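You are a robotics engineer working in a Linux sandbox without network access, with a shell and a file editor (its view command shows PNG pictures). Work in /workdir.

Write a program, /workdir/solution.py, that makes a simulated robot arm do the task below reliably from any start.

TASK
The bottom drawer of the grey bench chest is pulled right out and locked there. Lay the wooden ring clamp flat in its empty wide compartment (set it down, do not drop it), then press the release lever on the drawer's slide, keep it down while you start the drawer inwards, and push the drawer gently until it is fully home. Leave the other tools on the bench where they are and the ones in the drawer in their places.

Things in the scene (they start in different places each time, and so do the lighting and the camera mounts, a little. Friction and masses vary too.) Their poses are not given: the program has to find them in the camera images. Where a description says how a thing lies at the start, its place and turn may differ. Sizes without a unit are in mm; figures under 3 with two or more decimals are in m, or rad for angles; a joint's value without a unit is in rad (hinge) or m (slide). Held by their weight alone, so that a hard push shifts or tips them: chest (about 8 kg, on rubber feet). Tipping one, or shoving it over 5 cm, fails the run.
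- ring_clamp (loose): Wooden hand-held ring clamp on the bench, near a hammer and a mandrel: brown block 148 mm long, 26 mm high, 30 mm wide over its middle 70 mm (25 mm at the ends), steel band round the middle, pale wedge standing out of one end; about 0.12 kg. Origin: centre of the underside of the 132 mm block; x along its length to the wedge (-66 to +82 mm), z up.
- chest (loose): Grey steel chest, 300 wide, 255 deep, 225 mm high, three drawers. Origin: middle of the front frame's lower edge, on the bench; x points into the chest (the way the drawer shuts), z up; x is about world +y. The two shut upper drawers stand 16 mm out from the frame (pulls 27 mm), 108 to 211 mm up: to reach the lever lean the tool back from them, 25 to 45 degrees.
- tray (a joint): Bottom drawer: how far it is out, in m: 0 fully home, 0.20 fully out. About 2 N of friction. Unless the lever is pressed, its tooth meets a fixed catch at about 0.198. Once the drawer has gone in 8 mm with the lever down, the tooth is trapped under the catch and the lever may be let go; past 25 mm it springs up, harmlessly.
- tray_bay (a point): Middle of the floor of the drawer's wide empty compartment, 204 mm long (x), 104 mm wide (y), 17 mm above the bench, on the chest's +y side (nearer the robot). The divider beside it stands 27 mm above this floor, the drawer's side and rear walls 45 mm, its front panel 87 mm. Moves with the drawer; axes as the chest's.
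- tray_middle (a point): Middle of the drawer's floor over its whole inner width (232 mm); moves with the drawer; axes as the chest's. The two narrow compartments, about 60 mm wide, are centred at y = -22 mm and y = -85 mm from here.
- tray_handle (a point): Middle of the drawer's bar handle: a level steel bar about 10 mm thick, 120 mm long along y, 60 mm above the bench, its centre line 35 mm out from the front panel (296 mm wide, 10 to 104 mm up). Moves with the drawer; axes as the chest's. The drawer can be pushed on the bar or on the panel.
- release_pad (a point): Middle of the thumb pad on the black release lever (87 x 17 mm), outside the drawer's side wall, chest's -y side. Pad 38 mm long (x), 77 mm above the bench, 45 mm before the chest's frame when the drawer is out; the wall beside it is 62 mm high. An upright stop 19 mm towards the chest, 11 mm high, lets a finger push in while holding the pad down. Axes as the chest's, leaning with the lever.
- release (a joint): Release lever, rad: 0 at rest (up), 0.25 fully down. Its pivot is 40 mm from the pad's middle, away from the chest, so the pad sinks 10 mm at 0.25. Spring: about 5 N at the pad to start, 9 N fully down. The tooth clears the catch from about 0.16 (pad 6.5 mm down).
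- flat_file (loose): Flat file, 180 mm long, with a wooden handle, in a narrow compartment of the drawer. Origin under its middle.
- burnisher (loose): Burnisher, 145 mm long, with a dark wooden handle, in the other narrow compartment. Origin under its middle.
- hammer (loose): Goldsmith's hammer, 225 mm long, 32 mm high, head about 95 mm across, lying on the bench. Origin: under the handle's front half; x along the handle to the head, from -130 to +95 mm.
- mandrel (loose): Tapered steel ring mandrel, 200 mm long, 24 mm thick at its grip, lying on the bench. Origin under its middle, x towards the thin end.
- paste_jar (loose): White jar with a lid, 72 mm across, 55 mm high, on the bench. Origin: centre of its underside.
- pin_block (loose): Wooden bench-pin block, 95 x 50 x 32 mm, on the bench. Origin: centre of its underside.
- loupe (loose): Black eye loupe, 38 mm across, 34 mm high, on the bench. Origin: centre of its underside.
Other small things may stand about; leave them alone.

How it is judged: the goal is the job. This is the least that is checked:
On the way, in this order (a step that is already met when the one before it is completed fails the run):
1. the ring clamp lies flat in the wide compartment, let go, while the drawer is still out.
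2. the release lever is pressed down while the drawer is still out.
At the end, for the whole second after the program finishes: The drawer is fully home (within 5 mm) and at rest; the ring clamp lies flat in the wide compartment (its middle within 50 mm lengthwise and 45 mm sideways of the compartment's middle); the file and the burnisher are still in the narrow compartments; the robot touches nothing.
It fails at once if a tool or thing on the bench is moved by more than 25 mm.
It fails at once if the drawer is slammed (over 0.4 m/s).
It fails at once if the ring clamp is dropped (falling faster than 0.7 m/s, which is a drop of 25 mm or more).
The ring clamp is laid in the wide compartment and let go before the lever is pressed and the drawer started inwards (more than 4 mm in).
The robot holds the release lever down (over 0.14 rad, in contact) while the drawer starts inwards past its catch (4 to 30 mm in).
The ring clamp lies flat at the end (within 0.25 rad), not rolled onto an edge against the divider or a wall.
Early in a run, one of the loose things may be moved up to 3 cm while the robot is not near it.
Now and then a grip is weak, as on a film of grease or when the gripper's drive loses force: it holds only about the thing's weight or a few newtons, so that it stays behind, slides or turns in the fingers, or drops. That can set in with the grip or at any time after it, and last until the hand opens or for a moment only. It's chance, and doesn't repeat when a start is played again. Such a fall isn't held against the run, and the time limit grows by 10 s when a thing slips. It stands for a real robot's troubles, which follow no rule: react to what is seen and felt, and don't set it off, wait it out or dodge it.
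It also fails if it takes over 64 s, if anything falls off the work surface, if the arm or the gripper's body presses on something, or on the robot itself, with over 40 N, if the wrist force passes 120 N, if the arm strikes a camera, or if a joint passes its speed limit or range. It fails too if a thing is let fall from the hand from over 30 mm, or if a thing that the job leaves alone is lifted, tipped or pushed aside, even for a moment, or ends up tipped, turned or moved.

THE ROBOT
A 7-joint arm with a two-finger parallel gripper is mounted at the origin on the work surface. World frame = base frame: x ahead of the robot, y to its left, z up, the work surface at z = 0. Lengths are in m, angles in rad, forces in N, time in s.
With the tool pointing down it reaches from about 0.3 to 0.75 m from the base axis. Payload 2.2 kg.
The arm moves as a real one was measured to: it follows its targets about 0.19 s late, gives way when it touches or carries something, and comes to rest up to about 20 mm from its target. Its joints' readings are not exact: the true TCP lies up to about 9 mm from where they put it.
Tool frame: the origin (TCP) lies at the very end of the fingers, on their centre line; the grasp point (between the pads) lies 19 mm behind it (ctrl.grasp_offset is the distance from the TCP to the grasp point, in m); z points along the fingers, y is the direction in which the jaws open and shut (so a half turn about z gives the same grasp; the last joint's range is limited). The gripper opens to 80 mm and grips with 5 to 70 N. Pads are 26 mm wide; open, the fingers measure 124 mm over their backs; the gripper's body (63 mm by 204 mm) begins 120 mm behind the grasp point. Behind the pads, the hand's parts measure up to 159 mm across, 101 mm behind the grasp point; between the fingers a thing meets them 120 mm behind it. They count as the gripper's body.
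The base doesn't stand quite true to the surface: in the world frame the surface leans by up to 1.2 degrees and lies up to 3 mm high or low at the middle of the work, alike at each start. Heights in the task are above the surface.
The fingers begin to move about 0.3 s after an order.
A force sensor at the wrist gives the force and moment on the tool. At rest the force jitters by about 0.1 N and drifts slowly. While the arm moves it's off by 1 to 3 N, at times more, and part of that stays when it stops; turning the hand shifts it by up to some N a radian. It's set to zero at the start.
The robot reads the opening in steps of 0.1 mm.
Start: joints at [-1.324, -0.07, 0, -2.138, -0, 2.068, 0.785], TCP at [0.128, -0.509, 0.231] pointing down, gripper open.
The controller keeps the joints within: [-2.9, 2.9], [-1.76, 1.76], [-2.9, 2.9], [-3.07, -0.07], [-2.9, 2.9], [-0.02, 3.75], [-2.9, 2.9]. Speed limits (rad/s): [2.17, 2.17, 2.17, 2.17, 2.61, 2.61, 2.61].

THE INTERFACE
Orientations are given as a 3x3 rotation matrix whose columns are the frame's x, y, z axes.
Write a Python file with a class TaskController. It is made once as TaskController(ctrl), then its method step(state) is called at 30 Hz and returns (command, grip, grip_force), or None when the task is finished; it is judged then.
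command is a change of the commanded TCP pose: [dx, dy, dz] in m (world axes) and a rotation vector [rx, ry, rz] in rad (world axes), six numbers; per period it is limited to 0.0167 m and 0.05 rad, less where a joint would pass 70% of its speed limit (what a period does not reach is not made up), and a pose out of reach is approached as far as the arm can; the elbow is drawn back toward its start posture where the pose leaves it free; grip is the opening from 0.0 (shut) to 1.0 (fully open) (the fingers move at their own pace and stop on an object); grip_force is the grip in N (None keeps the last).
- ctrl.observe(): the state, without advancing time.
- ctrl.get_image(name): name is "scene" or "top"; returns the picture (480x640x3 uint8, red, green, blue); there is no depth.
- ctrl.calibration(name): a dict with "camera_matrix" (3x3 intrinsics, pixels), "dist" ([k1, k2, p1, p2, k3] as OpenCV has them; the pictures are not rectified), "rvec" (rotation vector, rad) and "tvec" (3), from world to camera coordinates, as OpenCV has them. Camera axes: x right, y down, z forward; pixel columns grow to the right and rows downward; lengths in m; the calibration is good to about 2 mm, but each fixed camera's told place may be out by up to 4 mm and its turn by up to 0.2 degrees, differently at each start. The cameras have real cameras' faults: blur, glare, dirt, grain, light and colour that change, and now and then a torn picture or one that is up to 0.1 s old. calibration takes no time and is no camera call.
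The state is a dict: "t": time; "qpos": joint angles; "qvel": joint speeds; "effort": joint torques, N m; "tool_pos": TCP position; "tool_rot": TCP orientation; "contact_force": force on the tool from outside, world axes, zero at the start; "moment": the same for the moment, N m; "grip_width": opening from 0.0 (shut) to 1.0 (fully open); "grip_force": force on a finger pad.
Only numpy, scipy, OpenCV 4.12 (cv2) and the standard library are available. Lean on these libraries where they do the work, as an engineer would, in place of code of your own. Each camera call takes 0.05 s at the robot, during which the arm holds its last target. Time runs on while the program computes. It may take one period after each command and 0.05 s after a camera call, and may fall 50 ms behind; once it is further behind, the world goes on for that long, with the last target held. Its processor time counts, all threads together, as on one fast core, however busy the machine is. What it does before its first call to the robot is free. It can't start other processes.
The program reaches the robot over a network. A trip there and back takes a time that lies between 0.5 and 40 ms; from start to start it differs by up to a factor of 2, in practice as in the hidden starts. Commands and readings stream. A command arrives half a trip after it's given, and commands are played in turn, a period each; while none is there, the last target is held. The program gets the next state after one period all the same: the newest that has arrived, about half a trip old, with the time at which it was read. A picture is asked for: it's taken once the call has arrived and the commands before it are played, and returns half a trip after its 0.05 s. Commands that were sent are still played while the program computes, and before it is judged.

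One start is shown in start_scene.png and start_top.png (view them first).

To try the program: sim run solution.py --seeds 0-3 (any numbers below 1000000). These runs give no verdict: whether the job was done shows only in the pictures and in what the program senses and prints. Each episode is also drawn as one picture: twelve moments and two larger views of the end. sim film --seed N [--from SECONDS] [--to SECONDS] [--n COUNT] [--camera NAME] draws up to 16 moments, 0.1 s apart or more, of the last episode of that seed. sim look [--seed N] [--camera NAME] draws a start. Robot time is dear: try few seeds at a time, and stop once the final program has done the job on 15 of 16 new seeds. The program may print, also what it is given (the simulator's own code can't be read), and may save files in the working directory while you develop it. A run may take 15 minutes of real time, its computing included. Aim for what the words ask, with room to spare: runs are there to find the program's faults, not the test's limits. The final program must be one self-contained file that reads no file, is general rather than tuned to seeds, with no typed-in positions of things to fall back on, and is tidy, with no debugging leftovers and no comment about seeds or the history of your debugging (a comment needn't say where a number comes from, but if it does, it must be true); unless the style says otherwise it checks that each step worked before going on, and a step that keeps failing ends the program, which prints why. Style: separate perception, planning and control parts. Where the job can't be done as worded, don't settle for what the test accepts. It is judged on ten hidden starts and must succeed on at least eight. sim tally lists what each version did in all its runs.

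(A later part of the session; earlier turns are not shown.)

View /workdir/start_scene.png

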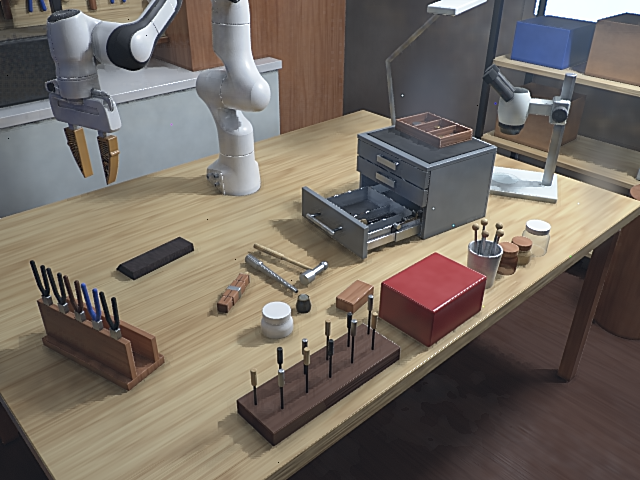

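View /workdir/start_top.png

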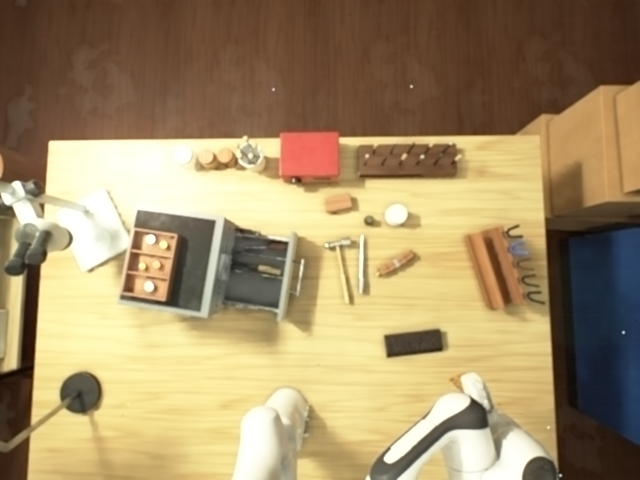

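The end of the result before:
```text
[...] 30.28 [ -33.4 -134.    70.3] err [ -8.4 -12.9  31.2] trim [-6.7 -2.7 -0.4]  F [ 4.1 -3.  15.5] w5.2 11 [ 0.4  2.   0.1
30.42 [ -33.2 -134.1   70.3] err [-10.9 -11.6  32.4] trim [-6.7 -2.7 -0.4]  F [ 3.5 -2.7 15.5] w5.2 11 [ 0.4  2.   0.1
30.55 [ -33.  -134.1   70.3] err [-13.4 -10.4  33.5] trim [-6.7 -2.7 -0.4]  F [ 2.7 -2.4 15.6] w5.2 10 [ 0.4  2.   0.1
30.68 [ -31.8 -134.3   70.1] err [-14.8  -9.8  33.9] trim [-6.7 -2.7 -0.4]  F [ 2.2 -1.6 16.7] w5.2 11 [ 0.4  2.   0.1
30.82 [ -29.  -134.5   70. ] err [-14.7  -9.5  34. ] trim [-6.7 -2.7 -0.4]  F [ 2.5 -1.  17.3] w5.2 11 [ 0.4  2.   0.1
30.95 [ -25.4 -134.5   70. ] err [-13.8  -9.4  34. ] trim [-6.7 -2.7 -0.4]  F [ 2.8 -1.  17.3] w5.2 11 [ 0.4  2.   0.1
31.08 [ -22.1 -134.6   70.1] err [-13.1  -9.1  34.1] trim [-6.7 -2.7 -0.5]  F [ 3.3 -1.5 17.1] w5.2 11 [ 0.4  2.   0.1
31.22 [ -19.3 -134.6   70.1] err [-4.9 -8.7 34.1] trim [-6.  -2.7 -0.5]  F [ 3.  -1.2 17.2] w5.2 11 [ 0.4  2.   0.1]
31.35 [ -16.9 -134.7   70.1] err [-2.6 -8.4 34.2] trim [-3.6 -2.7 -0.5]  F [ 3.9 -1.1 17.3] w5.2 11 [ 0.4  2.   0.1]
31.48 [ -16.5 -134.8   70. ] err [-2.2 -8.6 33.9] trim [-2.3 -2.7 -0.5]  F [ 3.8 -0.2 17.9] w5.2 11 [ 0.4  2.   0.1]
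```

```bash
cd /workdir && wc -l solution.py && cat solution.py | sed -n 1,520p
```

```bash
cd /workdir && sed -n 520,1200p solution.py
```

```bash
cd /workdir && cat devtail.py lg.py lv.py; ls logs | tail -5; sim tally
```

```text
1064 solution.py
"""Lay the ring clamp in the chest's open drawer, release the slide lock and shut the drawer.

Perception  fits 3D models of the chest, the clamp and the fingers to the camera pictures.
Planning    turns the poses that were found into tool poses.
Control     moves the arm, with a trim for its sag and friction and with force guards.
Task        strings the steps together, checks each one and repeats those that failed.
"""
from collections import deque
from functools import cached_property
from typing import NamedTuple

import cv2
import numpy as np
from scipy.optimize import least_squares
from scipy.spatial.transform import Rotation

MM = 1e-3
DT = 1 / 30
UP = np.array([0.0, 0.0, 1.0])

# Chest, in its own frame, with the drawer right out.
TRAVEL = 200 * MM
PANEL_FRONT, PANEL_BACK, PANEL_TOP, PANEL_HALF = -216 * MM, -200 * MM, 104 * MM, 148 * MM
UPPER_FRONT = -16 * MM
HANDLE = np.array([-251, 0, 60]) * MM
HANDLE_HALF = 60 * MM
BAY = np.array([-98, 64, 17]) * MM
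BAY_HALF = np.array([102, 52]) * MM
PAD = np.array([-45, -130.5, 77]) * MM

# Clamp and hand.
CLAMP_HALF, CLAMP_WEDGE, CLAMP_WIDTH, CLAMP_HEIGHT = 66 * MM, 82 * MM, 30 * MM, 26 * MM
MAX_OPENING = 80 * MM
FINGER_HALF = 12.5 * MM
FINGER_RISE = np.array([0, 20, 42, 75, 120]) * MM     # distance from the tip ...
FINGER_THICK = np.array([2, 13, 23, 34, 40]) * MM     # ... and a finger's thickness there


def turn(x=0.0, y=0.0, z=0.0):
    return Rotation.from_rotvec([x, y, z]).as_matrix()


def unit(v):
    return v / np.linalg.norm(v, axis=-1, keepdims=True)


def grid(xs, ys, zs=(0.0,)):
    return np.stack(np.meshgrid(xs, ys, zs), -1).reshape(-1, 3)


def span(half, step):
    n = round(half / step)
    return np.arange(-n, n + 1) * step


class Pose(NamedTuple):
    pos: np.ndarray
    rot: np.ndarray

    def to_world(self, points):
        return np.asarray(points) @ self.rot.T + self.pos

    def to_local(self, points):
        return (np.asarray(points) - self.pos) @ self.rot

    def shifted(self, offset):
        return Pose(self.pos + offset, self.rot)

    @property
    def yaw(self):
        return np.arctan2(self.rot[1, 0], self.rot[0, 0])


class StepFailed(Exception):
    """A step of the task didn't work; the message says why."""


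# ============================================================================ perception

class Camera:
    """Pinhole camera; `shift` (pixels) takes up the error in its told pose."""

    def __init__(self, calibration):
        self.matrix = np.asarray(calibration["camera_matrix"], float)
        self.dist = np.asarray(calibration["dist"], float)
        rot = cv2.Rodrigues(np.asarray(calibration["rvec"], float))[0]
        tvec = np.ravel(calibration["tvec"])
        self.centre = -rot.T @ tvec
        self.projection = self.matrix @ np.c_[rot, tvec]
        self.shift = np.zeros(2)

    def project(self, points):
        q = points.reshape(-1, 3) @ self.projection[:, :3].T + self.projection[:, 3]
        return (q[:, :2] / q[:, 2:] + self.shift).reshape(*points.shape[:-1], 2)


class Picture:
    """The median of three frames of one camera, and the feature maps made from it."""
    BINS = 12

    def __init__(self, camera, frames):
        a, b, c = frames
        image = np.maximum(np.minimum(a, b), np.minimum(np.maximum(a, b), c))
        self.camera = camera
        self.image = cv2.undistort(image, camera.matrix, camera.dist).astype(np.float32)
        self.log = cv2.log(self.image + 20)

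    @staticmethod
    def _gradients(image, blur):
        smooth = cv2.GaussianBlur(image, (0, 0), blur)
        return cv2.Sobel(smooth, -1, 1, 0, scale=1 / 8), cv2.Sobel(smooth, -1, 0, 1, scale=1 / 8)

    @cached_property
    def gradients(self):
        return self._gradients(self.image, 0.7)

    @cached_property
    def edge_maps(self):
        """Strength (0 to 1) of the edges that run in each of BINS directions."""
        gx, gy = self._gradients(self.log, 1.0)
        xx, xy, yy = (cv2.transform(m, np.ones((1, 3))) for m in (gx * gx, gx * gy, gy * gy))
        angles = np.arange(self.BINS, dtype=np.float32) * np.float32(np.pi / self.BINS)
        along = [np.sqrt(np.abs(xx * c * c + xy * (2 * c * s) + yy * s * s))
                 for c, s in zip(np.cos(angles), np.sin(angles))]
        maps = []
        for k in range(self.BINS):
            excess = np.maximum(along[k - self.BINS // 2] - 2 * along[k], 0)
            maps.append(cv2.GaussianBlur(excess / (excess + 0.06), (0, 0), 1.2))
        return np.array(maps)

    @cached_property
    def redness(self):
        return cv2.GaussianBlur(cv2.transform(self.log, np.array([[1, -1.25, 0.25]])), (0, 0), 1.0)

    @cached_property
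    def warmth(self):
        return cv2.GaussianBlur(self.log[..., 0] - self.log[..., 2], (0, 0), 0.8)

    @cached_property
    def usual_redness(self):
        """That of the bench, which fills the middle of the picture."""
        return np.median(self.redness[160:340:4, 160:480:4])

    @cached_property
    def brightness(self):
        return self.log[..., 1].copy()

    def sample(self, feature, points):
        """Values of a feature map at an (n, m, 3) array of world points."""
        uv = self.camera.project(points).astype(np.float32)
        return cv2.remap(feature, uv, None, cv2.INTER_LINEAR, borderMode=cv2.BORDER_REPLICATE)

    def sample_around(self, feature, places, offsets):
        """Values of a feature map at each offset (rows) from each place (columns)."""
        matrix = self.camera.projection.astype(np.float32)
        q = (np.float32(offsets) @ matrix[:, :3].T)[..., None] + (matrix[:, :3] @ np.float32(places.T) + matrix[:, 3:])
        u, v = (q[:, k] / q[:, 2] + np.float32(self.camera.shift[k]) for k in (0, 1))
        return cv2.remap(feature, u, v, cv2.INTER_LINEAR, borderMode=cv2.BORDER_REPLICATE)

    def edge_score(self, edges, offsets):
        """Mean edge strength under world edge samples, for each of a set of offsets."""
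        ends = self.camera.project(edges + offsets.mean(0))
        du, dv = (ends[:, 1] - ends[:, 0]).T
        bins = np.round(np.arctan2(dv, du) * self.BINS / np.pi).astype(int) % self.BINS
        uv = np.round(self.camera.project(offsets[:, None] + edges[:, 0])).astype(int)
        rows, cols = self.image.shape[:2]
        return self.edge_maps[bins, uv[..., 1].clip(0, rows - 1), uv[..., 0].clip(0, cols - 1)].mean(1)

    def match_edges(self, ends, reach):
        """For edge samples in pixels: the picture's edge point near each, its normal and weight."""
        tangent = unit(ends[:, 1] - ends[:, 0])
        normal = tangent[:, ::-1] * [-1, 1]
        steps = span(reach, 0.25)
        line = ends[:, :1] + steps[:, None] * normal[:, None]
        slope = 0
        for side in (-1.5, 0, 1.5):
            uv = (line + side * tangent[:, None]).astype(np.float32)
            for gradient, part in zip(self.gradients, normal.T):
                slope = slope + cv2.remap(gradient, uv, None, cv2.INTER_CUBIC) * part[:, None, None]
        slope = np.linalg.norm(slope, axis=2) / 3
        inner = slope[:, 1:-1]
        peaks = np.pad(inner * (inner > slope[:, :-2]) * (inner >= slope[:, 2:]), ((0, 0), (1, 1)))
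        rows, best = np.arange(len(ends)), (peaks * np.exp(-(steps / reach) ** 2)).argmax(1)
        return line[rows, best], normal, peaks[rows, best] / (peaks[rows, best] + 8)


def edge_samples(segments, step):
    """Points along segments, each paired with a second point that gives the edge's direction."""
    samples = []
    for a, b in np.asarray(segments, float):
        n = max(1, round(np.linalg.norm(b - a) / step))
        points = a + (np.arange(n)[:, None] + 1) / (n + 1) * (b - a)
        samples.append(np.stack([points, points + MM * unit(b - a)], 1))
    return np.concatenate(samples)


def fit_edges(pictures, pixels, start, prior, sigma, reaches=(3, 2, 1.5), noise=1.2):
    """Robust fit of parameters x such that pixels(x), edge samples per picture, lie on edges.

    Returns x and, per picture, the share of the samples that ended on an edge."""
    def misses(x):
        return [((ends[:, 0] - point) * normal).sum(1)
                for ends, (point, normal, _) in zip(pixels(x), matches)]

    def residuals(z):
        x = prior + z * sigma
        return np.r_[np.concatenate(misses(x)) * weights / noise, z]

    prior, sigma, x = (np.asarray(v, float) for v in (prior, sigma, start))
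    for reach in reaches:
        matches = [p.match_edges(ends, reach) for p, ends in zip(pictures, pixels(x))]
        strength = np.concatenate([m[2] for m in matches])
        for _ in range(2):
            weights = strength / np.sqrt(1 + (np.concatenate(misses(x)) / (0.4 * reach)) ** 2)
            x = prior + sigma * least_squares(residuals, (x - prior) / sigma, max_nfev=3).x
    return x, [np.mean((np.abs(miss) < 0.9) & (m[2] > 0.35)) for miss, m in zip(misses(x), matches)]


def seen_from_above(picture, point):
    return unit(picture.camera.centre - point)[2] > 0.8


# ---- chest

def chest_edges(from_above, step):
    """Samples on the lid, its mat, the drawer fronts and the side wall."""
    lines = [((-16, -150, 225), (-16, 150, 225)), ((-16, -150, 225), (253, -150, 225)),
             ((8.5, -136, 225), (8.5, 136, 225)), ((8.5, -136, 225), (243, -136, 225)),
             ((8.5, 136, 225), (90, 136, 225))]
    if from_above:
        lines += [((-16, 150, 225), (253, 150, 225)), ((253, -150, 225), (253, 150, 225))]
    else:
        lines += [((-16, 147, 108), (-16, 147, 211)), ((-16, -147, 108), (-16, 147, 108)),
                  ((255, -150, 0), (255, -150, 211)), ((0, -150, 0), (255, -150, 0)),
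                  ((0, -150, 0), (0, -150, 100))]
    return np.concatenate([edge_samples(np.array(lines) * MM, step), panel_edges(from_above, step)])


def panel_edges(from_above, step):
    front, back, half, top, low = PANEL_FRONT, PANEL_BACK, PANEL_HALF, PANEL_TOP, 10 * MM
    lines = [((x, -half, top), (x, half, top)) for x in (front, back)]
    if from_above:
        lines += [((front, y, top), (back, y, top)) for y in (-half, half)]
    else:
        lines += [((x, y, low), (x, y, top)) for x, y in ((front, half), (front, -half), (back, -half))]
        lines += [((front, -half, low), (front, half, low))]
    return edge_samples(lines, step)


def search_chest(pictures, places, rotations):
    """The place and rotation at which the chest's edges agree best with the pictures."""
    models = [chest_edges(seen_from_above(p, places.mean(0)), 60 * MM) for p in pictures]
    scores = np.array([sum(p.edge_score(m @ rot.T, places) for p, m in zip(pictures, models))
                       for rot in rotations])
    i, j = np.unravel_index(scores.argmax(), scores.shape)
    return Pose(places[j], rotations[i])


def find_chest(pictures):
    """Find the chest in both cameras, and shift the cameras so that they agree on it."""
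    places = grid(np.arange(0.36, 0.70, 0.008), np.arange(0.04, 0.40, 0.008))
    rough = search_chest(pictures, places, [turn(z=np.pi / 2 + a) for a in span(0.4, 0.05)])
    models = [chest_edges(seen_from_above(p, rough.pos), 12 * MM) for p in pictures]

    def pose(x):
        return Pose(rough.pos + x[:3], turn(*x[3:6]) @ rough.rot)

    def pixels(x):
        return [p.camera.project(pose(x).to_world(m)) + shift
                for p, m, shift in zip(pictures, models, x[6:].reshape(-1, 2))]

    sigma = [0.05, 0.05, 0.002, 0.01, 0.01, 0.2]
    for p in pictures:
        sigma += 2 * [p.camera.matrix[0, 0] * 0.003]
    zero = np.zeros(len(sigma))
    x, support = fit_edges(pictures, pixels, zero, zero, sigma, (6, 4, 3, 2, 1.5))
    if max(support) < 0.6 or min(support) < 0.3:
        return None
    for p, shift in zip(pictures, x[6:].reshape(-1, 2)):
        p.camera.shift = p.camera.shift + shift
    return pose(x)


def track_chest(picture, chest):
    """The chest's pose in a new side view; the old pose if too little of it shows."""
    rough = search_chest([picture], chest.pos + grid(span(0.036, 0.004), span(0.036, 0.004)),
                         [turn(z=a) @ chest.rot for a in span(0.12, 0.03)])
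    model = chest_edges(False, 12 * MM)

    def pose(x):
        return Pose(rough.pos + [x[0], x[1], 0], turn(z=x[2]) @ rough.rot)

    x, (support,) = fit_edges([picture], lambda x: [picture.camera.project(pose(x).to_world(model))],
                              np.zeros(3), np.zeros(3), [0.02, 0.02, 0.1])
    return pose(x) if support > 0.45 else chest


def drawer_inset(picture, chest, low, high):
    """How far the drawer has gone in, sought between low and high; None if it isn't seen."""
    model, inward = chest.to_world(panel_edges(False, 8 * MM)), chest.rot[:, 0]
    insets = np.arange(low, high, MM)
    rough = insets[picture.edge_score(model, insets[:, None] * inward).argmax()]
    x, (support,) = fit_edges([picture], lambda x: [picture.camera.project(model + x[0] * inward)],
                              [rough], [rough], [0.01], (2, 1.5))
    return x[0] if support > 0.4 else None


# ---- clamp (its pose is that of the middle of its block)

def clamp_edges(pose, camera):
    """Samples on those edges of the clamp that face the camera (its corners are rounded off)."""
    ex, ey, _ = np.sign(pose.to_local(camera.centre))
    lines = []
    for x0, x1, y, z in ((-66, -35, 12, 11), (-35, 35, 14.3, 12.2), (35, 66, 12, 11)):
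        lines += [((x0, a * y, b * z), (x1, a * y, b * z)) for a, b in ((-ey, 1), (ey, 1), (ey, -1))]
    end, near = 66 * ex, 12 * ey
    lines += [((x, -near, z), (x, near, z)) for x, z in ((-end, 11), (end, 11), (end, -11))]
    lines += [((x, y, -11), (x, y, 11)) for x, y in ((-end, near), (end, near), (end, -near))]
    for x in (-7, 7):
        lines += [((x, -15, 13), (x, 15, 13)), ((x, 15 * ey, -13), (x, 15 * ey, 13))]
    return edge_samples(np.array(lines) * MM, 7 * MM)


def clamp_colour_score(picture, places, rot):
    """How far the picture shows a red-brown bar with a grey band, for each place."""
    eye = np.sign((picture.camera.centre - places.mean(0)) @ rot)
    low = 5 if seen_from_above(picture, places.mean(0)) else -13

    def mean(feature, xs, ys, zs):
        return picture.sample_around(feature, places, grid(xs, ys, zs) * MM @ rot.T).mean(0)

    red, warm = picture.redness, picture.warmth
    wood = np.array([mean(red, [x - 7, x + 7], [5 * eye[1]], [0, 10]) for x in (-52, -24, 24, 52)])
    around = np.array([mean(red, side * np.array([20, 40, 60]), [y * eye[1]], [z])
                       for side in (-1, 1) for y, z in ((25, low), (-25, 13))]
                      + [mean(red, [x * eye[0]], [-8, 8], [z]) for x, z in ((80, low), (-80, 13))])
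    contrast = (wood.mean(0) + wood.min(0) - around.mean(0) - around.max(0)) / 2
    before, band, after = (mean(warm, [x], [-6, 0, 6], [13]) for x in (-22, 0, 22))
    banded = np.clip(np.minimum(before, after) - band, -0.1, 0.35)
    too_red = np.maximum(wood.max(0) - picture.usual_redness - 0.28, 0)
    return np.minimum(contrast, 0.15) + 0.3 * banded - too_red


def clamp_score(picture, places, rot):
    edges = clamp_edges(Pose(places.mean(0), rot), picture.camera) @ rot.T
    return clamp_colour_score(picture, places, rot) + 0.5 * picture.edge_score(edges, places)


def fit_clamp(picture, places, rotations, sigma, penalty=0.0):
    """Search places and rotations, then fit place, pitch and yaw, each free by its sigma.

    Returns the pose and its score."""
    scores = np.array([clamp_score(picture, places, rot) for rot in rotations]) - penalty
    i, j = np.unravel_index(scores.argmax(), scores.shape)
    rough = Pose(places[j], rotations[i])
    model = clamp_edges(rough, picture.camera)

    def pose(x):
        return Pose(rough.to_world(x[:3]), rough.rot @ turn(0, *x[3:]))

    x, _ = fit_edges([picture], lambda x: [picture.camera.project(pose(x).to_world(model))],
                     np.zeros(5), np.zeros(5), sigma, (2, 1.5), 0.8)
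    found = pose(x)
    return found, clamp_score(picture, found.pos[None], found.rot)[0]


def track_clamp(picture, clamp, reach):
    """Find the lying clamp within reach of a pose. Returns pose and score."""
    nearby = clamp.pos + grid(span(reach, 0.003), span(reach, 0.003))
    return fit_clamp(picture, nearby, [turn(z=a) @ clamp.rot for a in span(0.2 + 3 * reach, 0.05)],
                     [0.01, 0.01, 0.0001, 0.002, 0.1])


def find_clamp(main, other, places):
    """Search places for the clamp lying at any turn; the second picture only gets a vote.

    Returns the pose and its score in the main picture."""
    rotations = [turn(z=a) for a in np.arange(16) * np.pi / 16]
    scores = np.array([sum(clamp_colour_score(p, places, rot) for p in (main, other) if p)
                       for rot in rotations])
    found = []
    for _ in range(5):
        i, j = np.unravel_index(scores.argmax(), scores.shape)
        scores[:, np.linalg.norm(places - places[j], axis=1) < 0.025] = -np.inf
        clamp, score = track_clamp(main, Pose(places[j], rotations[i]), 0.012)
        vote = clamp_colour_score(other, clamp.pos[None], clamp.rot)[0] if other else 0
        found.append((score + vote, clamp, score))
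    return max(found, key=lambda f: f[0])[1:]


def find_clamp_on_bench(top, side, chest, around_drawer):
    """Search the bench within reach in front of the drawer, and beside it if asked."""
    places = grid(np.arange(0.26, 0.76, 0.006), np.arange(-0.58, 0.30, 0.006), [CLAMP_HEIGHT / 2])
    x, y, _ = chest.to_local(places).T
    return find_clamp(side, top, places[(x < PANEL_FRONT) | (around_drawer & (np.abs(y) > 0.14) & (x < 0))])


def find_clamp_in_drawer(top, side, chest):
    """Search the drawer from above; the side view tells if the clamp lies up on the dividers."""
    places = grid(np.arange(-0.19, -0.02, 0.005), span(0.125, 0.005), [BAY[2] + CLAMP_HEIGHT / 2])
    clamp, score = find_clamp(top, None, chest.to_world(places))
    ray = top.camera.centre - clamp.pos
    raised = clamp.pos + np.arange(0, 0.07, 0.002)[:, None] * ray / ray[2]
    propped, side_score = fit_clamp(side, raised, [clamp.rot @ turn(y=a) for a in span(0.5, 0.07)],
                                    [0.004, 0.003, 0.005, 0.1, 0.03])
    return (propped if side_score > 0.22 else clamp), max(score, side_score)


def clamp_shows_at(picture, clamp):
    """Whether the clamp's inner end, which the panel doesn't hide, shows in the grey drawer."""
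    end = grid(np.arange(30, 61, 6), [0], [12]) * MM
    beside = end + [0, 38 * MM, 0]
    wood, steel = picture.sample(picture.warmth + picture.redness, clamp.to_world([end, beside])).mean(1)
    return wood - steel > 0.17


def find_held_clamp(picture, expected):
    """Find the clamp between the fingers, where it may have slid or turned."""
    slides = grid(span(0.014, 0.002), [0], np.arange(-0.020, 0.005, 0.002))
    pitches = span(0.7, 0.07)
    unlikely = 800 * slides[:, 0] ** 2 + 0.2 * np.abs(pitches)[:, None]
    return fit_clamp(picture, expected.to_world(slides), [expected.rot @ turn(y=a) for a in pitches],
                     [0.002, 0.001, 0.002, 0.1, 0.01], unlikely)


def wedge_evidence(picture, clamp):
    """Positive if the wedge is seen at the clamp's +x end, negative if at the other.

    From the side its outline shows; an end that faces the camera shows it or a dark cap."""
    eye = unit(clamp.to_local(picture.camera.centre))
    ex, ey, _ = np.sign(eye)
    spot = grid(ex * np.array([69, 71, 73]), [-2 * ey, 1 * ey], [7])
    flank = grid(ex * np.array([42, 49, 56]), [12 * ey], [-4, 4])
    spot, flank = picture.sample(picture.brightness, clamp.to_world(np.array([spot, flank]) * MM)).mean(1)
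    facing = np.clip((abs(eye[0]) - 0.35) / 0.3, 0, 1)
    outline = 0.0
    for end in (-1, 1):
        root, tip, near, rim = 70 * end, 82 * end, 4 * ey, -4 * ey * ex * end
        lines = [((root, -near, 9), (tip, -near, 9)), ((tip, rim, 9), (tip, rim, -9)),
                 ((tip, near, -9), (root, near, -9))]
        edges = edge_samples(np.array(lines) * MM, 3 * MM)
        outline += end * picture.edge_score(edges @ clamp.rot.T, clamp.pos[None])[0]
    return facing * ex * np.clip((spot - flank) / 0.3, -1, 1) + (1 - facing) * np.clip(outline / 0.15, -1, 1)


# ---- fingers

def finger_edges(tool, opening, camera, grow=0.0):
    """Samples on the outline of the fingers' front halves, in the tool frame."""
    eye, lines = tool.to_local(camera.centre), []
    half, tip = FINGER_HALF + grow, grow - FINGER_RISE[:-1]
    for side in (-1, 1):
        back = np.c_[side * (opening / 2 + FINGER_THICK[:-1] + grow), tip]
        faces = [(a, b, side) for a, b in zip(back, back[1:])]
        if opening > 25 * MM:
            pad = side * (opening / 2 - grow)
            faces.append(((pad, tip[0]), (pad, tip[-1]), -side))
        for a, b, outward in faces:
            normal = outward * np.array([a[1] - b[1], b[0] - a[0]])
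            x = half * np.sign(eye[0]) * (-1 if normal @ (eye[1:] - a) > 0 else 1)
            lines.append(((x, *a), (x, *b)))
        if (unit(eye)[1] * side > 0.3) or (opening > 25 * MM and abs(unit(eye)[1]) > 0.3):
            lines += 2 * [((-half, *back[0]), (half, *back[0]))]
    return edge_samples(lines, 5 * MM)


def find_fingers(picture, tool, opening):
    """Offset, across the line of sight, of the orange fingers from where `tool` puts them.

    Returns the two directions (2x3) and the offset along each, or None if they aren't seen."""
    model, inside, outside = (tool.to_world(finger_edges(tool, opening, picture.camera, grow))
                              for grow in (0, -2.5 * MM, 3.5 * MM))
    sight = unit(tool.pos - picture.camera.centre)
    right = unit(np.cross(sight, UP))
    axes = np.array([right, np.cross(right, sight)])
    offsets = grid(span(0.016, 0.001), span(0.016, 0.001))[:, :2]
    inner, outer = (picture.sample_around(picture.warmth, offsets @ axes, points[:, 0]).mean(0)
                    for points in (inside, outside))
    scores = picture.edge_score(model, offsets @ axes) + 0.6 * (inner - outer) - 250 * (offsets ** 2).sum(1)
    rough = offsets[scores.argmax()]
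    x, (support,) = fit_edges([picture], lambda x: [picture.camera.project(model + x @ axes)],
                              rough, rough, [0.002, 0.002], (1.5, 1.5))
    return (axes, x) if support > 0.45 else None


class HandEye:
    """Estimate of where the fingers really are, less where the joint readings put them."""

    def __init__(self):
        self.offset = np.zeros(3)
        self.cov = np.diag([5 * MM, 5 * MM, 4 * MM]) ** 2

    def moved_far(self):
        self.cov = self.cov + np.eye(3) * (2 * MM) ** 2

    def correct(self, axes, misses, sigma):
        """The fingers were found `misses` further along `axes` than the estimate had them."""
        axes = np.atleast_2d(axes)
        gain = self.cov @ axes.T @ np.linalg.inv(axes @ self.cov @ axes.T + sigma ** 2 * np.eye(len(axes)))
        self.offset = self.offset + gain @ np.atleast_1d(misses)
        self.cov = self.cov - gain @ axes @ self.cov


# ============================================================================== planning

DOWN = np.diag([1.0, -1.0, -1.0])
CARRY_HEIGHT = 145 * MM
LOOKOUT = np.array([0.26, -0.24, 0.20])     # a place where the arm hides nothing from the cameras
TIP_GAP = 4 * MM                            # fingertips above the clamp's underside
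LEAN = 0.70                                 # of the tool, back from the upper drawers
GRIP_FORCE = 30.0
PRESS_OPENING = 5 * MM                      # widens the tips, but can't take the lever between them
HOLD_FORCE = 15.0                           # keeps the lever fully down
STARTED = 10 * MM                           # this far in, the tooth is trapped under the catch

# Solid parts of the open chest as boxes: handle, panel, walls, dividers, upper drawers, pulls.
CHEST_BOXES = MM * np.array([
    [(-257, -61, 54), (-216, 61, 66)], [(-216, -148, 0), (-200, 148, 104)],
    [(-200, 116, 0), (4, 130, 62)], [(-200, -137, 0), (4, -116, 80)], [(4, -150, 0), (255, 150, 225)],
    [(-200, 9, 0), (4, 12, 44)], [(-200, -55, 0), (4, -52, 44)],
```

```text
    [(-200, 9, 0), (4, 12, 44)], [(-200, -55, 0), (4, -52, 44)],
    [(-16, -150, 108), (4, 150, 225)], [(-27, -48, 108), (-16, 48, 211)]])


class Grasp(NamedTuple):
    tool: Pose
    opening: float
    clearance: float


def hand_points(opening):
    """Points on the outside of the fingers and of the gripper's body, in the tool frame."""
    rise = np.arange(0, 0.121, 0.006)
    back = opening / 2 + np.interp(rise, FINGER_RISE, FINGER_THICK)
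    fingers = [np.c_[np.full_like(rise, x), side * back, -rise]
               for x in (-FINGER_HALF, 0, FINGER_HALF) for side in (-1, 1)]
    return np.vstack([*fingers, grid([-0.032, 0.032], span(0.102, 0.034), [-0.139, -0.2])])


def chest_clearance(chest, points):
    local = chest.to_local(points)[:, None]
    outside = np.maximum(CHEST_BOXES[:, 0] - local, local - CHEST_BOXES[:, 1])
    return (np.linalg.norm(np.maximum(outside, 0), axis=2) + np.minimum(outside.max(2), 0)).min()


def tip_drop(rot, opening):
    """How far the lowest corner of the fingertips is below the TCP."""
    return abs(rot[2, 0]) * FINGER_HALF + abs(rot[2, 1]) * opening / 2


def plan_grasp(clamp, chest):
    """Grip across the clamp's middle; shift, narrow or tilt the grip if the chest is in the way."""
    yaw = (clamp.yaw + 0.65) % np.pi - 0.65       # the half turn that suits the last joint
    options = []
    for shift in (0, -0.01, 0.01, -0.02, 0.02):
        for opening in (0.056, 0.050, 0.044):
            for roll in (0, -0.1, 0.1, -0.2, 0.2, -0.3, 0.3):
                rot = turn(z=yaw) @ turn(x=roll) @ DOWN
                depth = CLAMP_HEIGHT / 2 - max(TIP_GAP, MM + tip_drop(rot, opening))
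                tool = Pose(clamp.to_world([shift, 0, 0]) + depth * rot[:, 2], rot)
                clearance = chest_clearance(chest, tool.to_world(hand_points(opening)))
                cost = 3 * max(0.009 - clearance, 0) + 0.6 * abs(shift) + 0.04 * abs(roll) - opening
                options.append((cost, Grasp(tool, opening, clearance)))
    return min(options, key=lambda option: option[0])[1]


def over_bay(chest, x, z):
    """Tool pose that holds the clamp lengthwise over the wide compartment."""
    return Pose(chest.to_world([x, BAY[1] - 2 * MM, z]), chest.rot @ DOWN)


def plan_entry(held, wedge):
    """Chest x of the tool that centres the clamp between the panel and the upper drawers.

    `held` is the clamp's pose in the tool frame, `wedge` the end its wedge is at (+1 or -1)."""
    middle = held.to_world([wedge * (CLAMP_WEDGE - CLAMP_HALF) / 2, 0, 0])
    return (PANEL_BACK + UPPER_FRONT) / 2 - middle[0]


def hang_below_tip(held):
    """How far the held clamp's lowest point is below the TCP."""
    return held.to_world(grid([-CLAMP_HALF, CLAMP_HALF], [0], [-CLAMP_HEIGHT / 2]))[:, 2].max()


def in_bay(clamp, chest):
    """Whether the clamp lies with both its ends inside the wide compartment."""
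    ends = chest.to_local(clamp.to_world(grid([-CLAMP_HALF, CLAMP_HALF], [0]))) - BAY
    return bool(np.all(np.abs(ends[:, :2]) < BAY_HALF - [0, 6 * MM]) and ends[:, 2].max() < CLAMP_HEIGHT)


def leaning(chest, corner):
    """Tool pose, leaning back from the chest, with the tips' lower corner at a chest point."""
    rot = chest.rot @ turn(y=-LEAN) @ DOWN
    return Pose(chest.to_world(corner) + FINGER_HALF * rot[:, 0], rot)


# =============================================================================== control

def rotation_between(a, b):
    return Rotation.from_matrix(b @ a.T).as_rotvec()


def wrist_turn(a, b):
    """Yaw from tool pose a to b, the way round that keeps the last joint within its range."""
    return (b.yaw + 2.5) % (2 * np.pi) - (a.yaw + 2.5) % (2 * np.pi)


def blend(a, b, share):
    yaw = wrist_turn(a, b)
    tilt = rotation_between(a.rot, turn(z=-yaw) @ b.rot)
    return Pose(a.pos + share * (b.pos - a.pos), turn(z=share * yaw) @ turn(*share * tilt) @ a.rot)


class Arm:
    """Moves the tool. Its moves are generators that yield one command a period.

    `goal`, `sent` and `expected` are in the frame of the joint readings; the poses that moves
    take and that `tool` gives are true ones, corrected by the hand-eye offset."""
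    DELAY, LAG = 4, 0.13        # the arm follows this many periods late, with this time constant
    TRIM_RATE = 2.5
    TRIM_LIMIT = np.array(3 * [0.025] + 3 * [0.07])
    TURN_SPEED, ACCELERATION = 1.25, 1.2
    ADMITTANCE = 4.5 * MM       # per second and newton
    GIVE = 0.15 * MM            # per newton, how far the readings move on while the tips stay put

    def __init__(self, state):
        self.hand_eye = HandEye()
        self.forces = deque(maxlen=6)
        self.places = deque(maxlen=5)
        self.sense(state)
        self.goal = self.sent = self.expected = self.reading
        self.goals = deque([self.goal], maxlen=self.DELAY)
        self.trim = np.zeros(6)
        self.opening, self.grip_force = MAX_OPENING, GRIP_FORCE
        self.holding, self.guard = False, None

    def sense(self, state):
        self.reading = Pose(np.array(state["tool_pos"]), np.array(state["tool_rot"]))
        self.width = state["grip_width"] * MAX_OPENING
        self.forces.append(np.array(state["contact_force"]))
        self.places.append(self.reading.pos)

    @property
    def tool(self):
        return self.reading.shifted(self.hand_eye.offset)

    @property
    def target(self):
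        return self.goal.shifted(self.hand_eye.offset)

    @property
    def force(self):
        return np.mean(list(self.forces)[-2:], 0)

    @property
    def still(self):
        return np.linalg.norm(self.places[-1] - self.places[0]) < 0.6 * MM

    @property
    def miss(self):
        return np.linalg.norm(self.goal.pos - self.reading.pos)

    def tare(self):
        return np.mean(self.forces, 0)

    def tick(self, loose=()):
        """One period. The arm's steady error is trimmed out, except in the `loose` directions."""
        self.goals.append(self.goal)
        before, self.expected = self.expected, blend(self.expected, self.goals[0], DT / self.LAG)
        error = self.expected.pos - self.reading.pos
        twist = rotation_between(self.reading.rot, self.expected.rot)
        self.watch(np.linalg.norm(error) > (0.13 if loose else 0.06) or np.linalg.norm(twist) > 0.3)

        velocity = (self.expected.pos - before.pos) / DT
        speed = np.linalg.norm(velocity)
        if speed < 0.15 and np.linalg.norm(rotation_between(before.rot, self.expected.rot)) < 0.2 * DT:
            for direction in loose or ([velocity / speed] if speed > 0.04 else []):
                error = error - direction * (error @ direction)
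            change = self.TRIM_RATE * DT * np.r_[error.clip(-0.008, 0.008), twist / 2]
            self.trim = (self.trim + change).clip(-self.TRIM_LIMIT, self.TRIM_LIMIT)

        move = self.goal.pos + self.trim[:3] - self.sent.pos
        spin = rotation_between(self.sent.rot, turn(*self.trim[3:]) @ self.goal.rot)
        move *= min(1, 0.016 / max(np.linalg.norm(move), 1e-9))
        spin *= min(1, 0.048 / max(np.linalg.norm(spin), 1e-9))
        self.sent = Pose(self.sent.pos + move, turn(*spin) @ self.sent.rot)
        yield np.r_[move, spin]

    def watch(self, astray):
        """End the step if the clamp is lost, the hand bumps into something or the arm is astray."""
        if self.holding and self.width < CLAMP_WIDTH - 12 * MM:
            self.holding = False
            raise StepFailed("the clamp slipped out of the fingers")
        if self.guard and np.linalg.norm(self.force - self.guard[0]) > self.guard[1]:
            raise StepFailed("the hand met something on its way")
        if astray:
            if np.linalg.norm(self.force) < 20:     # not held back, so commands were cut short
                self.goal = self.sent = self.reading
                self.trim = np.zeros(6)
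            raise StepFailed("the arm doesn't follow its target")

    def wait(self, seconds):
        for _ in range(round(seconds / DT)):
            yield from self.tick()

    def relax(self):
        """Take the place the tool is at as the goal, which ends any pushing."""
        self.goal = self.expected = Pose(self.reading.pos, self.goal.rot)
        self.goals = deque([self.goal], maxlen=self.DELAY)
        self.guard = None

    def move(self, pose, speed=0.35, guard=None):
        """Move straight, at most at `speed`. Until the next move, a force over `guard` is a failure."""
        start, end = self.goal, pose.shifted(-self.hand_eye.offset)
        self.guard = guard and (self.tare(), guard)
        distance = np.linalg.norm(end.pos - start.pos)
        angle = max(np.linalg.norm(rotation_between(start.rot, end.rot)), abs(wrist_turn(start, end)))
        seconds = max(1.5 * distance / speed, 1.5 * angle / self.TURN_SPEED,
                      np.sqrt(6 * distance / self.ACCELERATION), DT)
        for u in np.linspace(0, 1, int(np.ceil(seconds / DT)) + 1)[1:]:
            self.goal = blend(start, end, u * u * (3 - 2 * u))
            yield from self.tick()

    def rise(self, height, speed=0.25):
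        """Go straight up to a height, if below it."""
        if self.target.pos[2] < height:
            yield from self.move(self.target.shifted(UP * (height - self.target.pos[2])), speed)

    def settle(self, tolerance=2 * MM, timeout=1.2):
        for _ in range(round(timeout / DT)):
            yield from self.tick()
            if self.still and self.miss < tolerance:
                return

    def drive(self, velocity, tare, loose, yielding):
        """One period at a velocity, giving way to the force along `yielding` (if not None)."""
        if yielding is not None:
            velocity = velocity + yielding * self.ADMITTANCE * ((self.force - tare) @ yielding)
            loose = [*loose, yielding]
        self.guard = None
        self.goal = self.goal.shifted(velocity * DT)
        yield from self.tick(loose)

    def push(self, direction, distance, speed, limit, tare, yielding=None, enough=lambda: False):
        """Advance by `distance`, or until `enough()`; True if `limit` newtons stop the tool first."""
        start = self.reading.pos
        while (self.reading.pos - start) @ direction < distance and not enough():
            if (tare - self.force) @ direction > limit:
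                return True
            yield from self.drive(direction * speed, tare, [direction], yielding)
        return False

    def downward_velocity(self, force, tare):
        return UP * np.clip(self.ADMITTANCE * ((self.force - tare)[2] - force), -0.03, 0.03)

    def bear_down(self, force, tare, seconds, yielding=None, enough=lambda: False):
        """Keep pressing down with `force`, for a time or until `enough()`."""
        for _ in range(round(seconds / DT)):
            if enough():
                return
            yield from self.drive(self.downward_velocity(force, tare), tare, [UP], yielding)

    def slide(self, direction, distance, limit, force, tare, enough):
        """Press down with `force` while going `distance` along a level direction, or until blocked."""
        start, across = self.reading.pos, np.cross(UP, direction)
        for _ in range(round(3.0 / DT)):
            if (self.reading.pos - start) @ direction > distance or (tare - self.force) @ direction > limit or enough():
                break
            velocity = self.downward_velocity(force, tare) + 0.02 * direction
            yield from self.drive(velocity, tare, [UP, direction], across)
        lead = (self.goal.pos - self.reading.pos) @ direction
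        self.goal = self.goal.shifted(-0.6 * lead * direction)

    def grip(self, opening):
        """Order an opening and wait for the fingers to come to rest."""
        self.opening, self.grip_force = opening, GRIP_FORCE
        widths = deque(maxlen=4)
        for n in range(round(2.0 / DT)):
            yield from self.tick()
            widths.append(self.width)
            if n * DT > 0.55 and max(widths) - min(widths) < 0.3 * MM:
                return


# ================================================================================== task

class TaskController:
    CLAMP_SEEN = 0.2        # least score at which a fit is taken to be the clamp

    def __init__(self, ctrl):
        self.ctrl = ctrl
        self.cameras = {name: Camera(ctrl.calibration(name)) for name in ("top", "scene")}
        self.arm = self.chest = self.clamp = self.held = None
        self.inset = self.wedge = self.time = 0.0
        self.lever_aim = 0.0        # sideways, changed after a miss
        self.commands = self.run()

    def step(self, state):
        self.time = state["t"]
        if self.arm is None:
            self.arm = Arm(state)
        self.arm.sense(state)
        command = next(self.commands, None)
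        if command is None:
            return None
        return command, self.arm.opening / MAX_OPENING, self.arm.grip_force

    def say(self, text):
        print(f"{self.time:5.1f} s  {text}")

    def run(self):
        try:
            yield from self.attempt("finding the chest and the clamp", self.survey, 3)
            yield from self.attempt("stowing the clamp", self.stow_clamp, 4)
            yield from self.attempt("shutting the drawer", self.shut_drawer, 4)
            self.say("done")
        except StepFailed as failure:
            self.say(f"giving up: {failure}")
        yield from self.arm.wait(0.3)

    def attempt(self, name, step, tries):
        for _ in range(tries):
            try:
                return (yield from step())
            except StepFailed as failure:
                self.say(f"{name}: {failure}")
                self.arm.relax()
        raise StepFailed(f"{name} failed {tries} times")

    # ---- looking

    def look(self, name="scene"):
        return Picture(self.cameras[name], [self.ctrl.get_image(name) for _ in range(3)])

    def look_at_hand(self):
        """Come to rest, take a side picture and correct the hand-eye offset from it."""
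        yield from self.arm.settle(12 * MM)
        picture = self.look()
        self.arm.hand_eye.moved_far()
        seen = find_fingers(picture, self.arm.tool, self.arm.width)
        if seen:
            usable = 1 if self.arm.holding else 2       # a held clamp hides how high the tips are
            self.arm.hand_eye.correct(seen[0][:usable], seen[1][:usable], 1.5 * MM)
        else:
            self.say("fingers not made out; keeping the last hand-eye offset")
        return picture

    def survey(self):
        yield from self.arm.tick()
        top, side = self.look("top"), self.look()
        self.chest = self.chest or find_chest([top, side])
        if self.chest is None:
            raise StepFailed("the chest isn't seen")
        self.locate_clamp(top, side, drawer_too=False)

    def locate_clamp(self, top, side, drawer_too):
        found = [find_clamp_on_bench(top, side, self.chest, around_drawer=drawer_too)]
        if drawer_too:
            found.append(find_clamp_in_drawer(top, side, self.chest))
        clamp, score = max(found, key=lambda f: f[1])
        if score < self.CLAMP_SEEN:
            raise StepFailed("the clamp isn't seen")
        self.clamp = clamp

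    # ---- the clamp

    def stow_clamp(self):
        arm = self.arm
        if not arm.holding:
            if self.clamp is None:
                yield from self.find_clamp_again()
                if in_bay(self.clamp, self.chest):
                    self.say("the clamp has come to lie on the compartment's floor")
                    return
            yield from self.pick_clamp()
        yield from self.place_clamp()

    def find_clamp_again(self):
        arm = self.arm
        yield from arm.rise(CARRY_HEIGHT, 0.15)
        arm.opening = 56 * MM
        yield from arm.move(Pose(LOOKOUT, turn(z=0.8) @ DOWN))
        yield from arm.settle(20 * MM)
        top, side = self.look("top"), self.look()
        self.chest = track_chest(side, self.chest)
        self.locate_clamp(top, side, drawer_too=True)

    def pick_clamp(self):
        arm, clamp, self.clamp = self.arm, self.clamp, None
        on_bench = self.chest.to_local(clamp.pos)[2] < BAY[2] + 8 * MM
        grasp = plan_grasp(clamp, self.chest)
        arm.opening = grasp.opening
        yield from arm.move(Pose(np.r_[grasp.tool.pos[:2], CARRY_HEIGHT - 15 * MM], grasp.tool.rot))
        if on_bench:
            yield from arm.move(grasp.tool.shifted(UP * 75 * MM), 0.15)
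        picture = yield from self.look_at_hand()
        if on_bench:
            clamp, score = track_clamp(picture, clamp, 42 * MM)
            if score < self.CLAMP_SEEN:
                raise StepFailed("the clamp is no longer where it was")
            self.chest = track_chest(picture, self.chest)
            grasp = plan_grasp(clamp, self.chest)
            arm.opening = grasp.opening
        self.wedge = wedge_evidence(picture, clamp) * (clamp.rot[:, 0] @ grasp.tool.rot[:, 0]) if on_bench else 0.0
        if grasp.clearance < 0:
            raise StepFailed("there is no room for the fingers beside the clamp")
        if np.linalg.norm(grasp.tool.pos[:2] - arm.target.pos[:2]) > 12 * MM:
            yield from arm.move(Pose(np.r_[grasp.tool.pos[:2], arm.target.pos[2]], grasp.tool.rot), 0.1)
        yield from arm.move(grasp.tool.shifted(UP * 34 * MM), 0.12, guard=8)
        yield from arm.settle(2 * MM, 1.5)
        if arm.miss > 6 * MM:
            raise StepFailed("the hand doesn't come to rest over the clamp")

        # Feel for the surface the clamp lies on, then grip from just above it.
        underside = clamp.pos[2] - CLAMP_HEIGHT / 2
        reach = arm.tool.pos[2] - grasp.tool.pos[2] + (20 * MM if on_bench else -3 * MM)
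        if (yield from arm.push(-UP, reach, 0.035, 3.0, arm.tare())):
            miss = underside + tip_drop(arm.tool.rot, arm.width) - arm.tool.pos[2]
            if miss < -11 * MM:
                raise StepFailed("the fingers landed on something beside the clamp")
            if on_bench:
                arm.hand_eye.correct(UP, miss, 1.0 * MM)
        elif on_bench:
            raise StepFailed("no surface was felt beside the clamp")
        arm.relax()
        yield from arm.move(grasp.tool)
        yield from arm.settle(2 * MM, 0.7)
        yield from arm.grip(0.0)
        if abs(arm.width - CLAMP_WIDTH + 2 * MM) > 6 * MM:
            width = arm.width
            yield from arm.grip(grasp.opening)
            raise StepFailed(f"the fingers shut to {width / MM:.0f} mm, not on the clamp")
        arm.holding = True
        middle = arm.tool.to_local(clamp.pos)
        self.held = Pose(np.array([middle[0], 0, middle[2]]), DOWN)
        self.say(f"gripped the clamp, {arm.width / MM:.1f} mm across")
        yield from arm.move(arm.target.shifted(UP * 25 * MM), 0.07)

    def place_clamp(self):
        arm = self.arm
        yield from arm.rise(CARRY_HEIGHT)
        yield from arm.move(over_bay(self.chest, PANEL_BACK + 55 * MM, CARRY_HEIGHT), 0.3)
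        picture = yield from self.look_at_hand()
        self.chest, tool = track_chest(picture, self.chest), arm.tool
        clamp, score = find_held_clamp(picture, Pose(tool.to_world(self.held.pos), tool.rot @ DOWN))
        held = self.held
        if score > 0.1:
            held = Pose(tool.to_local(clamp.pos), tool.rot.T @ clamp.rot)
            self.wedge += wedge_evidence(picture, clamp)
        entry, landing = plan_entry(held, np.clip(self.wedge, -1, 1)), BAY[2] + hang_below_tip(held)
        yield from arm.move(over_bay(self.chest, entry, CARRY_HEIGHT - 10 * MM), 0.12, guard=6)
        yield from arm.settle(3 * MM, 0.6)
        yield from arm.move(over_bay(self.chest, entry, landing + 55 * MM), 0.08, guard=5)
        yield from arm.move(over_bay(self.chest, entry + 6 * MM, landing + 20 * MM), 0.08, guard=5)
        yield from arm.settle(3 * MM, 0.5)

        tare = arm.tare()
        if not (yield from arm.push(-UP, 45 * MM, 0.025, 3.0, tare)):
            raise StepFailed("the compartment's floor wasn't felt")
        floor = BAY[2] + hang_below_tip(self.held)
        if self.chest.to_local(arm.tool.pos)[2] > floor + 5 * MM:
            # The clamp has slid or turned: hold it lightly and press until it lies flat.
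            arm.grip_force = 6.0
            yield from arm.bear_down(8.0, tare, 1.5)
            arm.grip_force = GRIP_FORCE
        height = self.chest.to_local(arm.tool.pos)[2] - floor
        if height > 21 * MM:
            raise StepFailed(f"the clamp stopped {height / MM:.0f} mm above the floor")
        if abs(height) < 5 * MM:
            arm.hand_eye.correct(UP, -height, 1.5 * MM)
        arm.relax()
        yield from arm.tick()
        arm.holding = False
        laid = Pose(np.r_[arm.tool.to_world(held.pos)[:2], self.chest.to_world(BAY)[2] + CLAMP_HEIGHT / 2],
                    self.chest.rot)
        yield from arm.grip(CLAMP_WIDTH + 14 * MM)
        yield from arm.move(arm.target.shifted(UP * 30 * MM), 0.08)
        yield from arm.move(over_bay(self.chest, entry - 10 * MM, CARRY_HEIGHT), 0.2)
        if not clamp_shows_at((yield from self.look_at_hand()), laid):
            yield from self.find_clamp_again()
            if not in_bay(self.clamp, self.chest):
                raise StepFailed("the clamp isn't in the compartment")
        self.say(f"laid the clamp in the compartment ({height / MM:+.1f} mm from the expected height)")

    # ---- the drawer

    def shut_drawer(self):
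        arm = self.arm
        arm.opening = PRESS_OPENING
        if arm.target.pos[2] < CARRY_HEIGHT - 20 * MM:
            yield from arm.move(arm.target.shifted(-70 * MM * arm.target.rot[:, 2]), 0.12)
        if self.inset < STARTED:
            yield from self.release_catch()
        yield from self.push_home()

    def release_catch(self):
        """Press the lever down and, holding it there, slide the drawer past its catch."""
        arm = self.arm
        spot = PAD + [self.inset - 2 * MM, self.lever_aim, 0]
        yield from arm.move(leaning(self.chest, spot + [-20 * MM, 0, 45 * MM]), 0.3)
        self.chest = track_chest((yield from self.look_at_hand()), self.chest)
        inward, across, _ = self.chest.rot.T
        yield from arm.move(leaning(self.chest, spot + [-2 * MM, 0, 11 * MM]), 0.08, guard=6)
        yield from arm.move(leaning(self.chest, spot + [0, 0, 9 * MM]), guard=6)
        yield from arm.settle(1.5 * MM)
        tare = arm.tare()
        if not (yield from arm.push(-UP, 20 * MM, 0.025, 2.0, tare)):
            self.lever_aim = -8 * MM if self.lever_aim > 0 else 8 * MM
            raise StepFailed("the lever wasn't felt")
        touched = arm.tool.pos

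        def sunk():
            return (touched - arm.tool.pos - (arm.force - tare) * arm.GIVE)[2]

        def slid_off():
            return sunk() > 18 * MM or abs((arm.tool.pos - touched) @ across) > 5 * MM

        # The lever sticks half way down, and it takes well over the spring's force to get it past.
        yield from arm.push(-UP, 20 * MM, 0.035, 36.0, tare, across, lambda: sunk() > 8 * MM or slid_off())
        yield from arm.bear_down(HOLD_FORCE, tare, 0.5, across, slid_off)
        depth = sunk()
        if depth > (6.5 if self.inset < 1.5 * MM else 2) * MM:
            yield from arm.slide(inward, 14 * MM - self.inset, 14.0, HOLD_FORCE, tare, slid_off)
            yield from arm.bear_down(HOLD_FORCE, tare, 0.3, across, slid_off)
        outcome = f"lever pressed {depth / MM:.1f} mm down"
        if slid_off():
            self.lever_aim -= np.sign((arm.tool.pos - touched) @ across) * 4 * MM
            outcome = "the fingers slid off the lever"
            arm.relax()
            yield from arm.wait(0.3)
        self.inset = drawer_inset(self.look(), self.chest, -5 * MM, 45 * MM) or 0.0
        outcome += f", drawer {self.inset / MM:.1f} mm in"
        if self.inset < STARTED:
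            raise StepFailed(outcome)
        self.say(outcome)
        arm.relax()
        yield from arm.move(arm.target.shifted(UP * 55 * MM - inward * 30 * MM), 0.15)

    def push_home(self):
        """Push on the panel, beside the handle, until the drawer stops."""
        arm, chest, inward = self.arm, self.chest, self.chest.rot[:, 0]
        nose = 2 * FINGER_HALF * np.cos(LEAN)       # the corner that pushes is this far ahead
        spot = np.array([PANEL_FRONT - nose, -105 * MM, 68 * MM])
        start = spot + [self.inset - 28 * MM, 0, 0]
        yield from arm.move(leaning(chest, start + [-5 * MM, 0, 62 * MM]), 0.3)
        yield from arm.move(leaning(chest, start), 0.15, guard=8)
        yield from arm.settle(5 * MM, 0.5)

        def pushed_in():
            return (arm.tool.pos - leaning(chest, spot).pos) @ inward

        tare, blocked = arm.tare(), False
        for until, speed in ((self.inset + 2 * MM, 0.05), (TRAVEL - 42 * MM, 0.1), (TRAVEL + 20 * MM, 0.03)):
            blocked = blocked or (yield from arm.push(inward, until - pushed_in(), speed, 12.0, tare))
        felt = pushed_in()
        arm.relax()
        yield from arm.move(arm.target.shifted(-inward * 20 * MM), 0.1)
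        yield from arm.move(arm.target.shifted(UP * 80 * MM - inward * 90 * MM), 0.25)
        yield from arm.settle(20 * MM, 0.7)
        seen = drawer_inset(self.look(), chest, felt - 20 * MM, min(felt + 20 * MM, TRAVEL + 3 * MM))
        self.inset = felt if seen is None else seen
        if not blocked or self.inset < TRAVEL - (8 if seen is None else 4) * MM:
            raise StepFailed(f"the drawer stopped {(TRAVEL - self.inset) / MM:.0f} mm short")
        self.say(f"drawer home: {felt / MM:.1f} mm in by touch"
                 + ("" if seen is None else f", {seen / MM:.1f} mm by sight"))
```

```text


import pickle as _pk, time as _tm
_Base=TaskController
class TaskController(_Base):
    def __init__(s,ctrl):
        super().__init__(ctrl);s.L=[];s.S=[];s.M=[];s.name='/workdir/logs/r%d.pkl'%(_tm.time()*1000%1e9);print(s.name)
    def say(s,t): s.M.append((s.time,t));super().say(t)
    def look(s,name='scene'):
        fr=[s.ctrl.get_image(name) for _ in range(3)];p=Picture(s.cameras[name],fr)
        s.S.append(dict(t=s.time,name=name,img=p.image.astype(np.uint8),shift=s.cameras[name].shift.copy(),tool=tuple(s.arm.tool),w=s.arm.width,off=s.arm.hand_eye.offset.copy(),chest=s.chest and tuple(s.chest),held=s.held and tuple(s.held)))
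        return p
    def step(s,st):
        r=super().step(st);a=s.arm
        s.L.append((st['t'],a.reading.pos,a.reading.rot,a.goal.pos,a.goal.rot,a.trim.copy(),st['contact_force'],a.width,a.hand_eye.offset.copy(),st['qpos'],st['grip_force']))
        if r is None or (st['t']>62 and not hasattr(s,'saved')):
            s.saved=1;_pk.dump(dict(L=s.L,S=s.S,M=s.M,chest=s.chest and tuple(s.chest),cal={n:s.ctrl.calibration(n) for n in('top','scene')}),open(s.name,'wb'))
        return r
import sys,pickle
from solution import *
np.set_printoptions(suppress=True,precision=1,linewidth=190,sign=' ')
def load(k):
    import glob
    return pickle.load(open(glob.glob('logs/*%s.pkl'%k)[0],'rb'))
if __name__=='__main__':
    d=load(sys.argv[1]);ch=Pose(*d['chest']);a,b,n=float(sys.argv[2]),float(sys.argv[3]),int(sys.argv[4])
    for t,p,R,g,gR,tr,F,w,off,q,gf in [l for l in d['L'] if a<=l[0]<=b][::n]:
        print('%.2f'%t,ch.to_local(p+off)*1e3,'err',(p-g)@ch.rot*1e3,'trim',tr[:3]@ch.rot*1e3,'rot',np.degrees(rotation_between(gR,R)),'F',F@ch.rot,'w%.1f %.0f'%(w*1e3,gf),off*1e3)
from lg import *
import glob
for f in sorted(glob.glob('logs/*.pkl'))[-int(sys.argv[1]):]:
    d=pickle.load(open(f,'rb'));ch=Pose(*d['chest']);t=[m[0] for m in d['M'] if 'lever' in m[1]]
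    for t0 in t:
        L=[l for l in d['L'] if t0-5<l[0]<t0];P=np.array([ch.to_local(l[1]+l[8])*1e3 for l in L]);i=np.argmax(P[:,2]<86)
        print(f,P[i],P[-1],'wmax %.1f gf %.0f'%(max(l[7] for l in L)*1e3,L[-1][10]),L[-1][8]*1e3)
r219692419.pkl
r219875798.pkl
r219877233.pkl
r219887985.pkl
r219888418.pkl
version 1, cap.py: 12 runs, on seeds 0-11; peak wrist force 0 N, highest fall 0 mm, largest shift of a thing to be left alone 0 mm
version 2, probe.py: 1 runs, on seeds 0; peak wrist force 14 N, highest fall 0 mm, largest shift of a thing to be left alone 0 mm
version 3, dev.py: 2 runs, on seeds 0-1; peak wrist force 13 N, highest fall 0 mm, largest shift of a thing to be left alone 0 mm
version 4, dev.py: 1 runs, on seeds 1; peak wrist force 24 N, highest fall 0 mm, largest shift of a thing to be left alone 0 mm
version 5, dev.py: 4 runs, on seeds 0-3; peak wrist force 29 N, highest fall 0 mm, largest shift of a thing to be left alone 55 mm
version 6, dev.py: 8 runs, on seeds 3-10; peak wrist force 32 N, highest fall 0 mm, largest shift of a thing to be left alone 0 mm
version 7, dev6.py: 1 runs, on seeds 8; peak wrist force 26 N, highest fall 0 mm, largest shift of a thing to be left alone 0 mm
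version 8, dev5.py: 1 runs, on seeds 8; peak wrist force 24 N, highest fall 0 mm, largest shift of a thing to be left alone 0 mm
version 9, dev7.py: 1 runs, on seeds 8; peak wrist force 27 N, highest fall 0 mm, largest shift of a thing to be left alone 0 mm
version 10, dev.py: 8 runs, on seeds 8-15; peak wrist force 25 N, highest fall 0 mm, largest shift of a thing to be left alone 0 mm
version 11, dev.py: 8 runs, on seeds 10-17; peak wrist force 30 N, highest fall 0 mm, largest shift of a thing to be left alone 0 mm
The program as it stands hasn't run.
```

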